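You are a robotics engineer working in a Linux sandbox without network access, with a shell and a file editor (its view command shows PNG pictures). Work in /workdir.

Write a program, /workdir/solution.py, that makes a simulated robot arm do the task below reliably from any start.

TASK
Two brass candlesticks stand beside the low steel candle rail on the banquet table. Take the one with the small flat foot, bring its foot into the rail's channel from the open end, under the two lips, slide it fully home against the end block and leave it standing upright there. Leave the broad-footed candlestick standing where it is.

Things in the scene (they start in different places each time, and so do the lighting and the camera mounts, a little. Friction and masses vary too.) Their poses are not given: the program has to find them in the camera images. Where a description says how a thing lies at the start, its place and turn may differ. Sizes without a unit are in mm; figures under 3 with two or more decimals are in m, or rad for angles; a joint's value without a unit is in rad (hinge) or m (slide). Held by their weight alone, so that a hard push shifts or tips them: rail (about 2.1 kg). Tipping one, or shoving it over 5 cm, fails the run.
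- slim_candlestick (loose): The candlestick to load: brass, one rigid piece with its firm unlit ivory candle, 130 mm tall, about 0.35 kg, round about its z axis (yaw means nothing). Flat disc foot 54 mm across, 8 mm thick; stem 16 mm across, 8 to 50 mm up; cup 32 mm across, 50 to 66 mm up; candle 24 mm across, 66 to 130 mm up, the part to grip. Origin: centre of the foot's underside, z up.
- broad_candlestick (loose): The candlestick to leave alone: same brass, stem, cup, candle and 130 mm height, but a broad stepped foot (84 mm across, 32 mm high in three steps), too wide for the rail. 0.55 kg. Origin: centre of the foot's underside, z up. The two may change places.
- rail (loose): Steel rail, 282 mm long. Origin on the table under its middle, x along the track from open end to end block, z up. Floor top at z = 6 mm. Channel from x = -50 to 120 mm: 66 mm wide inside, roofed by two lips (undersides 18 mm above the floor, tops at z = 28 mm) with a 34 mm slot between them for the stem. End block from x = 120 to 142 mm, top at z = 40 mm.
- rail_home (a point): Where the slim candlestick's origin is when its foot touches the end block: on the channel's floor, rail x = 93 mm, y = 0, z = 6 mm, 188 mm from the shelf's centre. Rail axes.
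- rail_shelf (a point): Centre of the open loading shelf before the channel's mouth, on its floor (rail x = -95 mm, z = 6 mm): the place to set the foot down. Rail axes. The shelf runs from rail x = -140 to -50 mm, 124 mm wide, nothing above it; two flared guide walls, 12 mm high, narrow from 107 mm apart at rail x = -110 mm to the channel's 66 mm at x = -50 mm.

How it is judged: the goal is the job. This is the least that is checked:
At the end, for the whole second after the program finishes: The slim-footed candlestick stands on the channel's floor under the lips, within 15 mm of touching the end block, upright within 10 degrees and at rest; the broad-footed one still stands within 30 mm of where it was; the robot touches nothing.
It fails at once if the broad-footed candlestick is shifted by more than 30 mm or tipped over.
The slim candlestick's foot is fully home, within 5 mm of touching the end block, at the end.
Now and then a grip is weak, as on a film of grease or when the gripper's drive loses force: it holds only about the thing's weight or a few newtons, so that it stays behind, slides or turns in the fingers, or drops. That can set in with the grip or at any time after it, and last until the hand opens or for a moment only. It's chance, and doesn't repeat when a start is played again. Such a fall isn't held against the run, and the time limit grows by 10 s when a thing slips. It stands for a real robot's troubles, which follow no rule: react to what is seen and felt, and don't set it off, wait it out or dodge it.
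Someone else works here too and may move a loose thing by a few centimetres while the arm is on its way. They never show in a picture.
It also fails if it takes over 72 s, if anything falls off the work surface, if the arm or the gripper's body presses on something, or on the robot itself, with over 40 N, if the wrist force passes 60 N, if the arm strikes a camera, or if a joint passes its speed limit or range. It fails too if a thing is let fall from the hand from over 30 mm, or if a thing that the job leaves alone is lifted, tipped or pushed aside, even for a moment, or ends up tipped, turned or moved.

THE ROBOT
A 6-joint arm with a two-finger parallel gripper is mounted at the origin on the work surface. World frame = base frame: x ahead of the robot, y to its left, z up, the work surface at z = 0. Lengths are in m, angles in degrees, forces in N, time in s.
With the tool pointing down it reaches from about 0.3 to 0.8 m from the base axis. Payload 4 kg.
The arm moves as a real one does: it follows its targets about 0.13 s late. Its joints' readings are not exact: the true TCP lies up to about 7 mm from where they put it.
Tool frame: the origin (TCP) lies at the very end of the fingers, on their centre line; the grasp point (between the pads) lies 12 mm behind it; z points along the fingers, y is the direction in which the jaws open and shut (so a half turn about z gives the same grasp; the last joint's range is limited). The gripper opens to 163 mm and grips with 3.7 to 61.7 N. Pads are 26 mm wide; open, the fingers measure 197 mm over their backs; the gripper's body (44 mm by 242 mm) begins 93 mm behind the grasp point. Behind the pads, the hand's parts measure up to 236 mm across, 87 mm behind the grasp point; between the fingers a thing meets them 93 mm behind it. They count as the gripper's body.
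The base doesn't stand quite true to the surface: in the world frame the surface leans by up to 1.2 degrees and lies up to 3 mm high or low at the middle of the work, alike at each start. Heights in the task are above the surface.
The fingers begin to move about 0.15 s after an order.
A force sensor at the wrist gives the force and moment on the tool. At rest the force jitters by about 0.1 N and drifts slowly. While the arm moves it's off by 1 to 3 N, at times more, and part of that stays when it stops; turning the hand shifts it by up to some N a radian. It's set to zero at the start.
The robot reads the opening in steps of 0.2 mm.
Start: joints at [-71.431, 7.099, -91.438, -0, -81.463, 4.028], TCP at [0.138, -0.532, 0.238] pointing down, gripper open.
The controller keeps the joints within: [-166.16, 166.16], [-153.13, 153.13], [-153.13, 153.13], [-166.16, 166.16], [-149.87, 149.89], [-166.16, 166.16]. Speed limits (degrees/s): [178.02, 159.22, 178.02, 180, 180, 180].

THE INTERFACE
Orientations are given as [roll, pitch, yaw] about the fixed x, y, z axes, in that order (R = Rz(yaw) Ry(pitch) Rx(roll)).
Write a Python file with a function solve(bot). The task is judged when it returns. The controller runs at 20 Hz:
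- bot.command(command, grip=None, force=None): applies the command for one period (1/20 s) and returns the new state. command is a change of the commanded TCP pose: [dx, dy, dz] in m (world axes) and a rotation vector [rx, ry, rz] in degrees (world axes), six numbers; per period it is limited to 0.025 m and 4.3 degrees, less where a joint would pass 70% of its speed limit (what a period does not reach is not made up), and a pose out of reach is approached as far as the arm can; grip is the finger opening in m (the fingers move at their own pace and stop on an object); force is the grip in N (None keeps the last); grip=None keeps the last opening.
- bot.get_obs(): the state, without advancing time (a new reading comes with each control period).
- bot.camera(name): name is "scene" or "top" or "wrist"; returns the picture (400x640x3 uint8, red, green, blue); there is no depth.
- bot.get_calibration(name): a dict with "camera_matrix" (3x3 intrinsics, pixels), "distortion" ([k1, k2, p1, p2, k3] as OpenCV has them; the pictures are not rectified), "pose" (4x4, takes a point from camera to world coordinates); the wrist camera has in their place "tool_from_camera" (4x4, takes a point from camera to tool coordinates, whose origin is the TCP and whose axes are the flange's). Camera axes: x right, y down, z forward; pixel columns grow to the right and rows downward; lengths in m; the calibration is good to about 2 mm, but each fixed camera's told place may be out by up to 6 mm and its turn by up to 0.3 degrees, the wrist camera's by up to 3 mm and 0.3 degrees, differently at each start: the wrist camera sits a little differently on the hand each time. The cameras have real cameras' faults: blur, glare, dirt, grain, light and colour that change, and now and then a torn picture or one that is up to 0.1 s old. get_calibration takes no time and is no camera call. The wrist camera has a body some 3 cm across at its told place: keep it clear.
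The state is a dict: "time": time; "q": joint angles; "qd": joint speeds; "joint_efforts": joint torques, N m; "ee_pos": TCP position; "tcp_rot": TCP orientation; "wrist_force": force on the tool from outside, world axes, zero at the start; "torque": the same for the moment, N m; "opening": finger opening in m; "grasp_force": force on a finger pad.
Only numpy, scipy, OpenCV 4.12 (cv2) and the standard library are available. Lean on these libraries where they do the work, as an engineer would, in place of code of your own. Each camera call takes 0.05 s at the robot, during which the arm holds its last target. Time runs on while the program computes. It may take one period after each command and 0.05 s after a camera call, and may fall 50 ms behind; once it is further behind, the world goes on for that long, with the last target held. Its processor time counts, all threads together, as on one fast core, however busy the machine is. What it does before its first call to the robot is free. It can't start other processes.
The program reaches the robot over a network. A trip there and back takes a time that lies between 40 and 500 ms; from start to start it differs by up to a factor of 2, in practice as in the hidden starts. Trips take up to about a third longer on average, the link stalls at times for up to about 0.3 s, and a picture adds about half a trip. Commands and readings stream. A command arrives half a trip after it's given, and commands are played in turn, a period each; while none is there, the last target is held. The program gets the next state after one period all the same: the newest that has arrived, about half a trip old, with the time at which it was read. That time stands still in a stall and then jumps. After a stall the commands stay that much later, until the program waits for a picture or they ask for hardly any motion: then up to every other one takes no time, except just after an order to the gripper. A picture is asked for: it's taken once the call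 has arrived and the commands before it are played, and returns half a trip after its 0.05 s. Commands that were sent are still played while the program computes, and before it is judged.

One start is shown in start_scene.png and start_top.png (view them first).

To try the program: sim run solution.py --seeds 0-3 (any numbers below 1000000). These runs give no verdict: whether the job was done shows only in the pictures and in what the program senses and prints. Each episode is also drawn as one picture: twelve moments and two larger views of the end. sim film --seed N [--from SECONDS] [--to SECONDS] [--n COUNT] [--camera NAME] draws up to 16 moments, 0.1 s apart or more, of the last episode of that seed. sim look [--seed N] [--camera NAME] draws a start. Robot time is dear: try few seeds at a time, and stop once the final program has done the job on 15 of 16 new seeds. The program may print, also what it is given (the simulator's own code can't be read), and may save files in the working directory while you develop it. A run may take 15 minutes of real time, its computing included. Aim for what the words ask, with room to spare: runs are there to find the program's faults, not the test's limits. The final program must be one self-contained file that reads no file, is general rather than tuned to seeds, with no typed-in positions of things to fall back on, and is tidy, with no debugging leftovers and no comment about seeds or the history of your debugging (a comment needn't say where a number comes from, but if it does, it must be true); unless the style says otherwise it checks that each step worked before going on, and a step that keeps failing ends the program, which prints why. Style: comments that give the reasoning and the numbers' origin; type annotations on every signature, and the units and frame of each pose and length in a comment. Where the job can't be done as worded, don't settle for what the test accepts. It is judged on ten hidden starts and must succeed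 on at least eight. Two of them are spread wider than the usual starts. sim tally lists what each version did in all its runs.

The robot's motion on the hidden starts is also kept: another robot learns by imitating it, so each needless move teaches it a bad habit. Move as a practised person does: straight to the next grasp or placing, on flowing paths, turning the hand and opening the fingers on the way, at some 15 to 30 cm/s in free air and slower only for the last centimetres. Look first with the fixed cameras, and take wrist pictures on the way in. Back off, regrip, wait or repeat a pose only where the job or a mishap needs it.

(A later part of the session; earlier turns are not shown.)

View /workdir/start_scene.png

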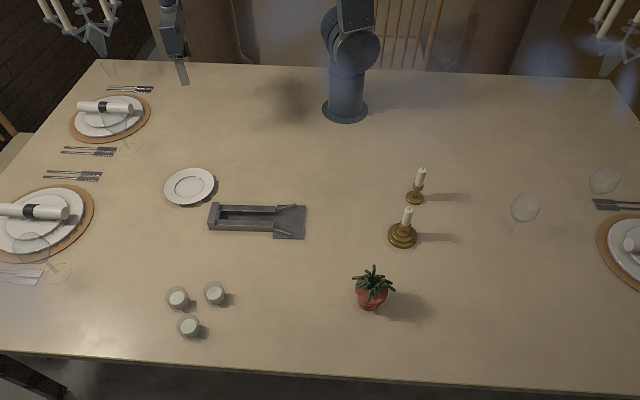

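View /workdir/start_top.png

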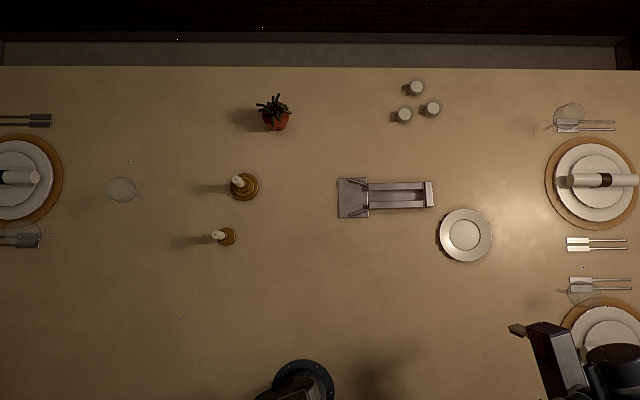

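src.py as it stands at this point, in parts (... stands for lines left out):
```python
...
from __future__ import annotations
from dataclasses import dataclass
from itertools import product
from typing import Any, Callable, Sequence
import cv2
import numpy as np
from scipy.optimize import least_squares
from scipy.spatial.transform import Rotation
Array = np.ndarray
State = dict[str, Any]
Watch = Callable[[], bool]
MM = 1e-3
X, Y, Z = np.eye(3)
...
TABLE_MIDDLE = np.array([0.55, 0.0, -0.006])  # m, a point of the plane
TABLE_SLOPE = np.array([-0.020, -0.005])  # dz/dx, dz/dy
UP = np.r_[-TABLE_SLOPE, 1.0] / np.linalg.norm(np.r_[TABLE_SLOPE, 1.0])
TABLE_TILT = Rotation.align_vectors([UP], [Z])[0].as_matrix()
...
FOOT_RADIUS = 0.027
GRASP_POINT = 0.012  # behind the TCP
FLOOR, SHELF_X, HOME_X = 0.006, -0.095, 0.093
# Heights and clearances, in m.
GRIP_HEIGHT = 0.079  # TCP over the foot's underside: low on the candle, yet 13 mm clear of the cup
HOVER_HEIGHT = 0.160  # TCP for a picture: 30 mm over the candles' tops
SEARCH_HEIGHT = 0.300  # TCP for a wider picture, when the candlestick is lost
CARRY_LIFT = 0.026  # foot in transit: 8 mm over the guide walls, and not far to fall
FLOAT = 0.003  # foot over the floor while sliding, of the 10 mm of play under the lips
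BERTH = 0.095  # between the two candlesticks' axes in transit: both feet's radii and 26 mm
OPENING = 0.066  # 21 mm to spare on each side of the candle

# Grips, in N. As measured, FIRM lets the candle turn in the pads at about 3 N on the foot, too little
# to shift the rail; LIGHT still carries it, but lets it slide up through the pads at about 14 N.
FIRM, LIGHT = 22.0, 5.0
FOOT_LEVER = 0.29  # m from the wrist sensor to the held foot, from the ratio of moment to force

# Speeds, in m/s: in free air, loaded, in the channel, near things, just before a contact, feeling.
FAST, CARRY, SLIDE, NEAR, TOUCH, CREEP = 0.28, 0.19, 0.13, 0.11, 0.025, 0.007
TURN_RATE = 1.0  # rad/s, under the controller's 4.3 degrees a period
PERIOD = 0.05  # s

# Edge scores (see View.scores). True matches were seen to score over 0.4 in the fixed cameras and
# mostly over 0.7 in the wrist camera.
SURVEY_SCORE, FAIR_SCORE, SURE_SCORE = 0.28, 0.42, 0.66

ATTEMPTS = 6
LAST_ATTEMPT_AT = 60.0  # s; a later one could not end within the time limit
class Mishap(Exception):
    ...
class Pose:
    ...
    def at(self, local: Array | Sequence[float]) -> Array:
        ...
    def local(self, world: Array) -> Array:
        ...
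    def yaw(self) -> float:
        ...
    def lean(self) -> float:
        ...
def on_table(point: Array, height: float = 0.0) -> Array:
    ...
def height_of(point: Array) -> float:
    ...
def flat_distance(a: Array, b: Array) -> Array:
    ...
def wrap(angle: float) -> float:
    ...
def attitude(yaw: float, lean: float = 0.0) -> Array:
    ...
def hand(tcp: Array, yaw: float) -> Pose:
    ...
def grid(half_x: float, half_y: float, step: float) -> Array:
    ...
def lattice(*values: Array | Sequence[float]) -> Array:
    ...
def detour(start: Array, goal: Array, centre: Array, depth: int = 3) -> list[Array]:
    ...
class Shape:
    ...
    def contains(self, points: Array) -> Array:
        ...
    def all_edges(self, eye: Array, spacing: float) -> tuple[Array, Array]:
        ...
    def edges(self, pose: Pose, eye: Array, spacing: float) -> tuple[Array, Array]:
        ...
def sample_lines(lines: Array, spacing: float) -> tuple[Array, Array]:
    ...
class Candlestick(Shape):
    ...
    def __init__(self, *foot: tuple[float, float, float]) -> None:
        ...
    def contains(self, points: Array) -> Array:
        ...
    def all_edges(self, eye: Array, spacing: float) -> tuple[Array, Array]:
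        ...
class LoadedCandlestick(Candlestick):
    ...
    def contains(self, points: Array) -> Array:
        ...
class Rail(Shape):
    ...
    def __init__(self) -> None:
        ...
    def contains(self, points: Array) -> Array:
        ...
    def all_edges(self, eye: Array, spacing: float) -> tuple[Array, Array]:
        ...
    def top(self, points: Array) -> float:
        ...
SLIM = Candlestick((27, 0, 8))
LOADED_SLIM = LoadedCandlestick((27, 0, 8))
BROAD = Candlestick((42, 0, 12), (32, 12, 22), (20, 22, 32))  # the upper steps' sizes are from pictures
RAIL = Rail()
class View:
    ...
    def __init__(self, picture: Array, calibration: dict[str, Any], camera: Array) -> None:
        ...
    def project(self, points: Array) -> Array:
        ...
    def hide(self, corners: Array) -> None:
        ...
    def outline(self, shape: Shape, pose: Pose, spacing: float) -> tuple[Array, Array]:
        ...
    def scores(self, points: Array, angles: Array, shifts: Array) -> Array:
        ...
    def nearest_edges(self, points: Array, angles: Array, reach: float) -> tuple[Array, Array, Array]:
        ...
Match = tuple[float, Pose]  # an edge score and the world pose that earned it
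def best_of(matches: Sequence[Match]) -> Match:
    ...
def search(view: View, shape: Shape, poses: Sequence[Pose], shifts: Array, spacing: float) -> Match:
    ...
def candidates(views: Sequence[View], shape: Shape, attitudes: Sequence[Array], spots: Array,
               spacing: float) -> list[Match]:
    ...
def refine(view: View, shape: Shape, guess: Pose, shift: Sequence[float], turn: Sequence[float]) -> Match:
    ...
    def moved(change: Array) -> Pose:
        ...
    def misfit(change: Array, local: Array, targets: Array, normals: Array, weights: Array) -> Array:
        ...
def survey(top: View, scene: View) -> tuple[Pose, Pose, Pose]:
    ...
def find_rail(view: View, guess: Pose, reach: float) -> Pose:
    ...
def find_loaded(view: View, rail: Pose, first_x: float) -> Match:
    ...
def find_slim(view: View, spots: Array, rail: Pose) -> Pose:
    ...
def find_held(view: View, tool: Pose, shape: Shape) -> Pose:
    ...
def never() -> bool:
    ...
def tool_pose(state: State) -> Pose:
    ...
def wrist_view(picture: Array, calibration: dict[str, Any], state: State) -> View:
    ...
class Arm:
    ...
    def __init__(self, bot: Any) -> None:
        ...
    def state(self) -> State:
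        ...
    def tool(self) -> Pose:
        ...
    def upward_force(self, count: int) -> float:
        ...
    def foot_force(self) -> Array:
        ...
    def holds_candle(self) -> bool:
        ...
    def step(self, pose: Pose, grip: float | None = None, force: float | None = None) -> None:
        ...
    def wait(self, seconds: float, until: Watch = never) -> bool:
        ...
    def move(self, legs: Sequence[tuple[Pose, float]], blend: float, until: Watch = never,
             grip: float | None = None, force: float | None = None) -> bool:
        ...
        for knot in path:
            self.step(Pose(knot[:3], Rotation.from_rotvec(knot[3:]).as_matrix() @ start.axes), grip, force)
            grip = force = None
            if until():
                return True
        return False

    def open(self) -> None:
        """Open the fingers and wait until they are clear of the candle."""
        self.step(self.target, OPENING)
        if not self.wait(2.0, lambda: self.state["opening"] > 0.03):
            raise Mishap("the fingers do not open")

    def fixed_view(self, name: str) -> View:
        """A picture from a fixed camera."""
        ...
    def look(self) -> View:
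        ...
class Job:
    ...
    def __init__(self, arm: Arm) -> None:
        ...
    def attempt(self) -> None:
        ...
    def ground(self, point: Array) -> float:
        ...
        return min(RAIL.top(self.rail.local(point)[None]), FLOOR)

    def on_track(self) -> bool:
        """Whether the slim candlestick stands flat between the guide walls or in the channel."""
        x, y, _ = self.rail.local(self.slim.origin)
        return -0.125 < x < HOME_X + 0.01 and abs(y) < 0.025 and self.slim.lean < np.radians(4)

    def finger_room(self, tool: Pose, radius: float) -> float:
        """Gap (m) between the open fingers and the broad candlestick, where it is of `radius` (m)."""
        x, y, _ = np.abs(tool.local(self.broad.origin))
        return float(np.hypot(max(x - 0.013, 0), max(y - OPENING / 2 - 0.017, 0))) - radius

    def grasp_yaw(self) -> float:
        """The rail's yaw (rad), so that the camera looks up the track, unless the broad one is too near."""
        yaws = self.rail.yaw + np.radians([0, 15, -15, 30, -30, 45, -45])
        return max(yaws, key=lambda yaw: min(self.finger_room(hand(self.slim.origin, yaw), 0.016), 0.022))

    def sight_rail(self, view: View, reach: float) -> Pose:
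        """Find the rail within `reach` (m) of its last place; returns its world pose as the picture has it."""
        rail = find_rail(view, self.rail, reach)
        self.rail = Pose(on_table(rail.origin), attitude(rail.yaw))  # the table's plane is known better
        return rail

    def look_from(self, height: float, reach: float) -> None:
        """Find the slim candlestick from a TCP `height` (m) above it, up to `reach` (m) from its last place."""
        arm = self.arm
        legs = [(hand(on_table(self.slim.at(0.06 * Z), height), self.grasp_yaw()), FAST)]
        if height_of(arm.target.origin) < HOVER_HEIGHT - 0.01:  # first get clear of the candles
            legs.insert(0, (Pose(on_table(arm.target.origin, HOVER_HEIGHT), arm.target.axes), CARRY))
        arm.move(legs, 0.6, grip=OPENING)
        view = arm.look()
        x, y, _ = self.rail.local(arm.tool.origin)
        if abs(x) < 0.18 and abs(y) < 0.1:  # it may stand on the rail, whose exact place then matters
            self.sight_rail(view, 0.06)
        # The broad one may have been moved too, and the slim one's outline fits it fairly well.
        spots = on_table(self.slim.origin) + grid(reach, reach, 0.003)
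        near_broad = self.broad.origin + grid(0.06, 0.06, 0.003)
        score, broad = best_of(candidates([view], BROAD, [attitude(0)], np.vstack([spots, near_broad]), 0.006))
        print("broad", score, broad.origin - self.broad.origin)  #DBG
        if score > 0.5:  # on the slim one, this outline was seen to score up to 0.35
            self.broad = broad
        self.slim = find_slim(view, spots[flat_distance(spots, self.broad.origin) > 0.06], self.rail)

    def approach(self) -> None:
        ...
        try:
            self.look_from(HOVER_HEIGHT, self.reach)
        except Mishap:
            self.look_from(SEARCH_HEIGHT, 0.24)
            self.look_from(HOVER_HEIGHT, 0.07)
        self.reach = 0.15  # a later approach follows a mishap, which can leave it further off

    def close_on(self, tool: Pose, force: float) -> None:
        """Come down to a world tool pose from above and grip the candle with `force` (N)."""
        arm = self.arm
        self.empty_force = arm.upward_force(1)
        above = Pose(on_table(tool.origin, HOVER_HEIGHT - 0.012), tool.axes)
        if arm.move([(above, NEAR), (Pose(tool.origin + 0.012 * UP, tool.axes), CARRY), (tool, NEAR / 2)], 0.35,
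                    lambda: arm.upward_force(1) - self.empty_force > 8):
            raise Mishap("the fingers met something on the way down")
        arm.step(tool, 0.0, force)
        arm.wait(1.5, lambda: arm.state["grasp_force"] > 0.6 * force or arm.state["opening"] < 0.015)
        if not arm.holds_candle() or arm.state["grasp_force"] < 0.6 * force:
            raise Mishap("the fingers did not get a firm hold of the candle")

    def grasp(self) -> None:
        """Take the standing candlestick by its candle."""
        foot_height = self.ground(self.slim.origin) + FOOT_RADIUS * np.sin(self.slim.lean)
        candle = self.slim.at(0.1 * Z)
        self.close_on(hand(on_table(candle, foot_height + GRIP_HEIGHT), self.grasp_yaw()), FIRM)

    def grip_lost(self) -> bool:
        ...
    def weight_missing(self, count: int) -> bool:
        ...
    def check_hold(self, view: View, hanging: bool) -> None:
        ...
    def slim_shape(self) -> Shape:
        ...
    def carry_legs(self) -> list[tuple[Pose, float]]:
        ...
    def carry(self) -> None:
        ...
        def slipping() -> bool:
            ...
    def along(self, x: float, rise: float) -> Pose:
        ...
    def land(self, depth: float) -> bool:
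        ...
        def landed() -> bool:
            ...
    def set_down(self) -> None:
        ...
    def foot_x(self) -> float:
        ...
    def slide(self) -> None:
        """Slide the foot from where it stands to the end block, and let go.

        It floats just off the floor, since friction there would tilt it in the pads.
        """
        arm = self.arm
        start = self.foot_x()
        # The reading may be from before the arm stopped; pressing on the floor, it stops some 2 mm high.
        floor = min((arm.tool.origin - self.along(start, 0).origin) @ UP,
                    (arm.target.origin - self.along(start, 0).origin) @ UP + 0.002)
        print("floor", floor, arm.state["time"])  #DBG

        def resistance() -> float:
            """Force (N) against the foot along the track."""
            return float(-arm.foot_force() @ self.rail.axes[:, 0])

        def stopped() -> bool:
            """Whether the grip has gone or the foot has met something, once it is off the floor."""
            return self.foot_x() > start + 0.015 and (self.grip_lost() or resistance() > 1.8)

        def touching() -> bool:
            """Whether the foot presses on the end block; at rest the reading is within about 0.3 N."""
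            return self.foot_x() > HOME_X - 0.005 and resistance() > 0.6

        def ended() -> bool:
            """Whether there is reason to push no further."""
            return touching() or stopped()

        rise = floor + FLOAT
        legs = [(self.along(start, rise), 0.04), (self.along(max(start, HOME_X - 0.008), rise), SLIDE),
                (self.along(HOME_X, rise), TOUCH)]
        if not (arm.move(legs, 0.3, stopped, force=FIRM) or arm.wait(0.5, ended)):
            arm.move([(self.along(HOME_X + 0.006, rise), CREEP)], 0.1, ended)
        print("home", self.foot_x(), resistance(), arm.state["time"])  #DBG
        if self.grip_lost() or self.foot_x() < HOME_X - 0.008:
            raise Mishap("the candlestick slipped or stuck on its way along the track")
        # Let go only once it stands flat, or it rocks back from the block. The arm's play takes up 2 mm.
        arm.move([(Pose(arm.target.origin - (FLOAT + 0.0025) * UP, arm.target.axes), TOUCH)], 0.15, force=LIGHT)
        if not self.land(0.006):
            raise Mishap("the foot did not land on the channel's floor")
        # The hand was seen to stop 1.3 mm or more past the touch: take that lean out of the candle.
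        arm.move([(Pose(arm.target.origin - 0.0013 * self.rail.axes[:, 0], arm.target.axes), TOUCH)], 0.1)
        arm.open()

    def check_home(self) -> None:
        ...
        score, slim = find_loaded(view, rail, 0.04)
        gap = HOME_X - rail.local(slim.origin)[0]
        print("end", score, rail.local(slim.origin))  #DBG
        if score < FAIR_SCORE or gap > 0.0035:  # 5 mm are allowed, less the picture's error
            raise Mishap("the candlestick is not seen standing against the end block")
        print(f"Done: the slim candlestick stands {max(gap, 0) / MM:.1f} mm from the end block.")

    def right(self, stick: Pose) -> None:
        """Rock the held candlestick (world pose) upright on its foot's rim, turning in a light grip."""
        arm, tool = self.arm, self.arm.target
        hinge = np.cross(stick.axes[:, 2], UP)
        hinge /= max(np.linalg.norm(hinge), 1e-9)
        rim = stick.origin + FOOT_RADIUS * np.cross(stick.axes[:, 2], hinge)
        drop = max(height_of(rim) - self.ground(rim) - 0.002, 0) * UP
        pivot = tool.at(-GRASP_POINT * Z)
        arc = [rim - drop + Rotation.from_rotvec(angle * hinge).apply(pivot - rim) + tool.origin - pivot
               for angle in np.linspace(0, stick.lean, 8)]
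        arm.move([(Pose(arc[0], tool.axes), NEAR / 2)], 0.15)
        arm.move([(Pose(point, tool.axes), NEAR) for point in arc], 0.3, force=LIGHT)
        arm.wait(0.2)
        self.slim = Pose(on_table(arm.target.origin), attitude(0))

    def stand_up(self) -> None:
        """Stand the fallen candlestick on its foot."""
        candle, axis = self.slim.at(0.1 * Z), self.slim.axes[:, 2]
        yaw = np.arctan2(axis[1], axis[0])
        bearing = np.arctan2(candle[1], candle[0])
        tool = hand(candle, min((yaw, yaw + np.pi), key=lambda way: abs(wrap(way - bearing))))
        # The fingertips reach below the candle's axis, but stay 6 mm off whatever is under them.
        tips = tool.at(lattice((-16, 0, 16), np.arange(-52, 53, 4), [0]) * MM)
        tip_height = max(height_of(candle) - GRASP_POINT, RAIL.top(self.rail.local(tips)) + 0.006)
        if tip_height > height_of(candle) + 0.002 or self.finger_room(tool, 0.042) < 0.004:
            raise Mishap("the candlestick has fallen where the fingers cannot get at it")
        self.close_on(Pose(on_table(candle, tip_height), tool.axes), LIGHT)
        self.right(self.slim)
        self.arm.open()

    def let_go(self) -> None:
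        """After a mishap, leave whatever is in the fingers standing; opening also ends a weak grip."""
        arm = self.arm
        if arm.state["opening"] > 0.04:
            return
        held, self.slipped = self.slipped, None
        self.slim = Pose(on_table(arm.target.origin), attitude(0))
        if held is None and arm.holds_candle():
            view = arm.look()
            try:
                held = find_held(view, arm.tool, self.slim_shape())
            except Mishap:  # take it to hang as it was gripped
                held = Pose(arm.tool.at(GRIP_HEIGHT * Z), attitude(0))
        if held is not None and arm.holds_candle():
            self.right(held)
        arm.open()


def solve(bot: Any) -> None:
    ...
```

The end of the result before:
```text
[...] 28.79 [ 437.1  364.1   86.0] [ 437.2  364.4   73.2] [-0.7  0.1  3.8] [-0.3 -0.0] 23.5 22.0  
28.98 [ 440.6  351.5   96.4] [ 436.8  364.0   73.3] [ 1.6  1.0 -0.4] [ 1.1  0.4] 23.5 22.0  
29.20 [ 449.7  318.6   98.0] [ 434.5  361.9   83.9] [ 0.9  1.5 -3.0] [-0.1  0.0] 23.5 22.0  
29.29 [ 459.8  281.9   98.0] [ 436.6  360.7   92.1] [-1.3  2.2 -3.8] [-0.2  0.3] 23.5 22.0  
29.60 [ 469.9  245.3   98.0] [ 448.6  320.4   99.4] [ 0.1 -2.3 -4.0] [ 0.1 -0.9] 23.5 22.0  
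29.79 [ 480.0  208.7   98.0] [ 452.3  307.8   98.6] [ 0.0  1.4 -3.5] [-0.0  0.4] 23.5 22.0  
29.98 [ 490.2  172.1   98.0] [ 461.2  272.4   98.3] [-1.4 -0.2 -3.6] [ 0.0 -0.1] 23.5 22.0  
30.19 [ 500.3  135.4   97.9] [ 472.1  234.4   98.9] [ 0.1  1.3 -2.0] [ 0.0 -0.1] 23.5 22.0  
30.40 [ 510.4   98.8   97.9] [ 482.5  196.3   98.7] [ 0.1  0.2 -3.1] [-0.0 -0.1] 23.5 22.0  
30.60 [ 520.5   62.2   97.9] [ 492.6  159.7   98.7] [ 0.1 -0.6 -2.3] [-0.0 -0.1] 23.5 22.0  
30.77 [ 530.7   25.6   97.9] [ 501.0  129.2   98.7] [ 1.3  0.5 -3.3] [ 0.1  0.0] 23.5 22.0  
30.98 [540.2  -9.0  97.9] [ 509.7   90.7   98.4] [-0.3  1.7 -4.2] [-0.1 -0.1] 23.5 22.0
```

```bash
cd /workdir; python3 - <<'E'
s=open('src.py').read()
def rep(a,b):
    global s
    assert s.count(a)==1,a
    s=s.replace(a,b)
a=s.index("    def finger_room"); b=s.index("    def sight_rail")
s=s[:a]+'''    def room(self, tool: Pose, opening: float) -> float:
        """Gap (m) between the broad candlestick and the hand at a world pose and `opening` (m)."""
        back = opening / 2 / MM + 17
        boxes = np.array([[(-13, -back, -100), (13, back, 0)], [(-22, -121, -200), (22, 121, -99)],
                          [(55, -10, -195), (92, 27, -155)]]) * MM  # tool frame: fingers, body, camera
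        # The candlestick counts as a string of balls, each as wide as the drum it lies in.
        balls = np.array([(radius, z) for radius, low, high in BROAD.drums for z in np.arange(low, high, 0.005)])
        centres = tool.local(self.broad.at(np.outer(balls[:, 1], Z)))
        return float(min((np.linalg.norm(centres - centres.clip(low, high), axis=1) - balls[:, 0]).min()
                         for low, high in boxes))

    def grasp_yaw(self) -> float:
        """The rail's yaw (rad), so that the camera looks up the track, unless the broad one is too near."""
        tcp = on_table(self.slim.origin, GRIP_HEIGHT)
        yaws = self.rail.yaw + np.radians([0, 15, -15, 30, -30, 45, -45])
        return max(yaws, key=lambda yaw: min(self.room(hand(tcp, yaw), OPENING), 0.02))

'''+s[b:]
a=s.index("    def right(self"); b=s.index("    def let_go")
s=s[:a]+'''    def rocking_arc(self, stick: Pose, tool: Pose) -> list[Pose]:
        """World tool poses that bring a held candlestick's rim down and rock it upright about that rim."""
        hinge = np.cross(stick.axes[:, 2], UP)
        hinge /= max(np.linalg.norm(hinge), 1e-9)
        rim = stick.origin + FOOT_RADIUS * np.cross(stick.axes[:, 2], hinge)
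        drop = max(height_of(rim) - self.ground(rim) - 0.002, 0) * UP
        # It turns in the pads about the point of its axis nearest to the grasp point.
        arm = stick.at(stick.local(tool.at(-GRASP_POINT * Z)) * Z) - rim
        return [Pose(tool.origin - drop + Rotation.from_rotvec(angle * hinge).apply(arm) - arm, tool.axes)
                for angle in np.linspace(0, stick.lean, 8)]

    def right(self, stick: Pose) -> None:
        """Stand the held candlestick (world pose) on its foot, letting it turn in a light grip."""
        arm = self.arm
        arc = self.rocking_arc(stick, arm.target)
        arm.move([(arc[0], NEAR / 2)], 0.15)
        arm.move([(pose, NEAR) for pose in arc], 0.3, force=LIGHT)
        arm.wait(0.2)
        self.slim = Pose(on_table(arm.target.origin), attitude(0))

    def stand_up(self) -> None:
        """Take the fallen candlestick across its candle and stand it on its foot."""
        candle, axis = self.slim.at(0.1 * Z), self.slim.axes[:, 2]
        candle_height = max(height_of(candle), 0.015)  # its height there when it lies on the table
        present = twist(self.arm.target.origin, self.arm.target.yaw)
        yaws = [yaw for yaw in np.arctan2(axis[1], axis[0]) + np.array([0, np.pi])
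                if abs(twist(candle, yaw)) < MOST_TWIST]
        square = hand(candle, min(yaws, key=lambda yaw: abs(twist(candle, yaw) - present)))
        tips = square.at(lattice((-16, 0, 16), np.arange(-42, 43, 4), [0]) * MM)
        # This low, the hand's body is below the broad one's top: pitching the hand can swing it clear.
        for pitch in np.radians([0, 15, -15, 30, -30]):
            # The fingertips reach below the candle's axis, but stay 5 mm off whatever is under them.
            lowest = RAIL.top(self.rail.local(tips)) + 0.005 + 0.013 * abs(np.sin(pitch))
            tool = Pose(on_table(candle, max(candle_height - GRASP_POINT, lowest)),
                        square.axes @ Rotation.from_euler("y", pitch).as_matrix())
            if lowest < candle_height + 0.002 and all(
                    self.room(pose, NARROW) > 0.005 for pose in self.rocking_arc(self.slim, tool)):
                self.close_on(tool, NARROW, LIGHT)
                self.right(self.slim)
                self.arm.open(NARROW)
                return
        raise Mishap("the candlestick has fallen where the hand cannot get at it")

'''+s[b:]
rep('''    def open(self) -> None:
        """Open the fingers and wait until they are clear of the candle."""
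        self.step(self.target, OPENING)''','''    def open(self, opening: float) -> None:
        """Open the fingers to `opening` (m) and wait until they are clear of the candle."""
        self.step(self.target, opening)''')
rep('''TOUCH)], 0.1)
        arm.open()''','''TOUCH)], 0.1)
        arm.open(OPENING)''')
rep("        arm.open()\n","        arm.open(NARROW)\n")
rep('''        if arm.state["opening"] > 0.04:''','''        if arm.state["opening"] > 0.03:''')
rep('''def close_on(self, tool: Pose, force: float) -> None:
        """Come down to a world tool pose from above and grip the candle with `force` (N)."""''','''def close_on(self, tool: Pose, opening: float, force: float) -> None:
        """Come down to a world tool pose, the fingers `opening` (m) apart, and grip with `force` (N)."""''')
rep("self.empty_force > 8):","self.empty_force > 8, grip=opening):")
rep("self.grasp_yaw()), FIRM)","self.grasp_yaw()), OPENING, FIRM)")
rep("OPENING = 0.066  # 21 mm to spare on each side of the candle\n","OPENING = 0.066  # 21 mm to spare on each side of the candle\nNARROW = 0.042  # after a mishap, when the broad one may be close by\n")
rep("PERIOD = 0.05","MOST_TWIST = np.radians(150)  # of the last joint's 166 degrees\nPERIOD = 0.05")
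a=s.index("def hand("); b=s.index("def grid(")
s=s[:a]+'''def twist(tcp: Array, yaw: float) -> float:
    """About how far (rad) the last joint turns for a tool `yaw` (rad) at a world point (m)."""
    return wrap(yaw - np.arctan2(tcp[1], tcp[0]))


def hand(tcp: Array, yaw: float) -> Pose:
    """Tool pose at a world point (m), square to the table, at `yaw` (rad) or as near as the wrist gets."""
    wanted = twist(tcp, yaw)
    return Pose(tcp, attitude(yaw - wanted + np.clip(wanted, -MOST_TWIST, MOST_TWIST)) * (1, -1, -1))


'''+s[b:]
rep('''        legs = [(hand(on_table(self.slim.at(0.06 * Z), height), self.grasp_yaw()), FAST)]
        if height_of(arm.target.origin) < HOVER_HEIGHT - 0.01:  # first get clear of the candles
            legs.insert(0, (Pose(on_table(arm.target.origin, HOVER_HEIGHT), arm.target.axes), CARRY))
        arm.move(legs, 0.6, grip=OPENING)''','''        legs = [(hand(on_table(self.slim.at(0.06 * Z), height), self.grasp_yaw()), FAST)]
        low = height_of(arm.target.origin) < HOVER_HEIGHT - 0.01
        if low:  # first get clear of the candles, the fingers as they are
            legs.insert(0, (Pose(on_table(arm.target.origin, HOVER_HEIGHT), arm.target.axes), CARRY))
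        arm.move(legs, 0.5, grip=None if low else OPENING)''')
rep("TURN_RATE = 1.0","TURN_RATE = 1.2")
rep("        arm = stick.at(stick.local(tool.at(-GRASP_POINT * Z)) * Z) - rim\n        return [Pose(tool.origin - drop + Rotation.from_rotvec(angle * hinge).apply(arm) - arm, tool.axes)","        spoke = stick.at(stick.local(tool.at(-GRASP_POINT * Z)) * Z) - rim\n        return [Pose(tool.origin - drop + Rotation.from_rotvec(angle * hinge).apply(spoke) - spoke, tool.axes)")
open('src.py','w').write(s)
E
mk(){ rm -f data/lock*; cat src.py harness.py > dev.py; sed "s/@PLAN@/$1/" inject.py >> dev.py; }
mk "[(22,.06,999,-58)]"; sim run dev.py --seeds 16;  mk "[(12,.06,999,58)]"; sim run dev.py --seeds 18; mk "[(20,.0,999,-30)]"; sim run dev.py --seeds 19
```

```text
seed 16: ran (47.44 s, 4.37 s of it while the program computed)
  peaks (forces smoothed over 0.04 s; joint_speed as a share of its limit): {'wrist_N': 11.6, 'joint_speed': 0.37}; upsets: ['slim_candlestick was moved 20 mm at 4.5 s']
  printed:
    survey 0.5690342809112979 0.5470194946279952 0.5395035419358856
    PLAN (22, 0.06, 999, -58)
    broad 0.7053157261439732 [ 0.      0.011  -0.0001]
    slim [(0.73, array([ 0.6006,  0.3028, -0.0085]), 0)]
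    INJECT 8.5
    At 11.9 s the candlestick left the fingers.
    broad 0.6673532473813196 [ 0.     0.001 -0.   ]
    slim [(0.31, array([ 0.56  ,  0.2203, -0.0073]), 0), (0.0, array([ 0.4652, -0.0216,  0.0018]), 0), (0.45, array([ 0.6034,  0.2757, -0.0002]), 12), (0.63, array([0.5974, 0.249 , 0.0124]), 94)]
    broad 0.7747824225627201 [-0.003  -0.012   0.0001]
    slim [(0.31, array([ 0.5893,  0.2697, -0.0084]), 1), (0.0, array([ 0.4652, -0.0216,  0.0018]), 0), (0.33, array([0.5961, 0.2676, 0.    ]), 5), (0.62, array([0.6021, 0.3066, 0.0158]), 97)]
    At 25.5 s the fingers did not get a firm hold of the candle.
    broad 0.7077181150587343 [ 0.0004 -0.0025  0.    ]
    slim [(0.21, array([ 0.6411,  0.2635, -0.0091]), 0), (0.0, array([ 0.4652, -0.0216,  0.0018]), 0), (0.29, array([ 0.6325,  0.2706, -0.0024]), 3), (0.68, array([0.6033, 0.3054, 0.0193]), 99)]
    broad 0.23061741016529225 [ 0.1086  0.1894 -0.0031]
    slim [(0.68, array([ 0.6058,  0.3299, -0.0088]), 0)]
    held 0.8365362582925978 [-0.0006  0.0007  0.0801] 0.5515690651093854
    rail 0.799552422982675 [ 0.0023 -0.0025  0.0021] -2.6842822290281894
    floor 0.00032045750387523435 40.675
    home 0.09271120109526414 0.6280786008253948 43.1833
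    rail 0.8119908528155592 [-0.0005  0.0004  0.0022] -0.018106133246784475
    end 0.736789254581227 [ 0.0918 -0.0001  0.006 ]
    Done: the slim candlestick stands 1.2 mm from the end block.
    log 8608061155
seed 16 drawn, picture: /workdir/pics/film_39_16.png
1 run
seed 18: ran (75.85 s, 8.73 s of it while the program computed)
  peaks (forces smoothed over 0.04 s; joint_speed as a share of its limit): {'wrist_N': 18.86, 'joint_speed': 0.39}; upsets: ['slim_candlestick was moved 35 mm at 4.8 s']
  printed:
    survey 0.7090872375058457 0.6035650291856351 0.5997832875575341
    PLAN (12, 0.06, 999, 58)
    broad 0.6298961054328029 [-0.001 -0.006  0.   ]
    slim [(0.78, array([ 0.5645,  0.2144, -0.0084]), 0)]
    INJECT 8.15
    At 11.6 s the candlestick left the fingers.
    broad 0.6870708651962032 [-0.001  0.     0.   ]
    slim [(0.28, array([ 0.5773,  0.1879, -0.0077]), 0), (0.0, array([ 0.6575, -0.0678, -0.0018]), 0), (0.33, array([ 0.5804,  0.2449, -0.016 ]), 18), (0.66, array([0.5522, 0.1714, 0.0164]), 97)]
    broad 0.27740047542193463 [-0.1137 -0.0045  0.0023]
    slim [(0.33, array([ 0.5597,  0.1893, -0.007 ]), 0), (0.02, array([ 0.6499, -0.0845, -0.0016]), 0), (0.36, array([ 0.5569,  0.1847, -0.006 ]), 9), (0.74, array([0.5526, 0.1728, 0.0128]), 98)]
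    At 25.4 s the fingers did not get a firm hold of the candle.
    broad 0.7302248114781664 [-0.002  0.     0.   ]
    slim [(0.29, array([ 0.5778,  0.2405, -0.0076]), 1), (0.0, array([ 0.6575, -0.0678, -0.0018]), 0), (0.35, array([ 0.5776,  0.2388, -0.0051]), 6), (0.7, array([0.5515, 0.17  , 0.0139]), 95)]
    broad 0.24106610087921826 [-0.015  -0.008   0.0003]
    slim [(0.29, array([ 0.6153,  0.1851, -0.0082]), 0), (0.02, array([ 0.6573, -0.0875, -0.0017]), 0), (0.36, array([0.5344, 0.1274, 0.0033]), 20), (0.7, array([0.5296, 0.1137, 0.0146]), 97)]
    At 38.6 s the fingers did not get a firm hold of the candle.
    broad 0.6985848166725852 [ 0.001  0.    -0.   ]
    slim [(0.27, array([ 0.5543,  0.1852, -0.0071]), 0), (0.0, array([ 0.6575, -0.0678, -0.0018]), 0), (0.32, array([ 0.5613,  0.1809, -0.0006]), 6), (0.69, array([0.53  , 0.1119, 0.0155]), 95)]
    broad 0.22904151495248992 [-0.0816 -0.0747  0.002 ]
    slim [(0.27, array([ 0.5511,  0.072 , -0.0064]), 0), (0.06, array([ 0.6396, -0.1121, -0.0012]), 0), (0.29, array([0.5123, 0.0706, 0.0009]), 19), (0.68, array([0.5072, 0.0557, 0.0198]), 97)]
    At 51.5 s the fingers did not get a firm hold of the candle.
    broad 0.28779558865529187 [ 0.0011 -0.0042 -0.    ]
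    slim [(0.29, array([ 0.5363,  0.1264, -0.0064]), 0), (0.04, array([ 0.6597, -0.0901, -0.0017]), 0), (0.32, array([0.5376, 0.123 , 0.0095]), 5), (0.7, array([0.5062, 0.0548, 0.0197]), 97)]
    broad 0.37769057399542755 [-0.2141 -0.2483  0.0055]
    slim [(0.87, array([ 0.4602, -0.0396, -0.008 ]), 0)]
    held 0.7988559768860599 [0.0007 0.0006 0.0791] 0.5134268162335275
    rail 0.8053224922056265 [ 0.0047 -0.0036  0.0033] 0.08906750365266024
    floor -0.003175 68.175
    home 0.09311973225603937 0.8422336654801765 71.45
    rail 0.8298941003270897 [0.0004 0.0015 0.0018] -0.08348144483999183
    end 0.7429241853601792 [0.0907 0.0002 0.006 ]
    Done: the slim candlestick stands 2.3 mm from the end block.
    log 8637931965
seed 18 drawn, picture: /workdir/pics/film_40_18.png
1 run
seed 19: ran (20.18 s, 0.96 s of it while the program computed)
  peaks (forces smoothed over 0.04 s; joint_speed as a share of its limit): {'wrist_N': 10.39, 'joint_speed': 0.29}
  printed:
    survey 0.7343588546967842 0.6023672977320425 0.6213849245646355
    PLAN (20, 0.0, 999, -30)
    broad 0.8195291321134307 [ 0.003 -0.009 -0.   ]
    slim [(0.78, array([ 0.5706,  0.1664, -0.0073]), 0)]
    INJECT 7.9833
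    held 0.8320801948589054 [ 0.0024 -0.0002  0.0818] 0.8602511034537982
    rail 0.7858480280095881 [0.0064 0.0003 0.0006] -0.9393663180111358
    floor -3.6197883930346194e-05 13.6
    home 0.0932223698049336 1.1258334041703855 16.15
    rail 0.8074658424066742 [-0.0013  0.001  -0.0024] 0.04606426313051345
    end 0.6635251325719497 [0.0916 0.0006 0.006 ]
    Done: the slim candlestick stands 1.4 mm from the end block.
    log 8690649674
seed 19 drawn, picture: /workdir/pics/film_41_19.png
1 run
```

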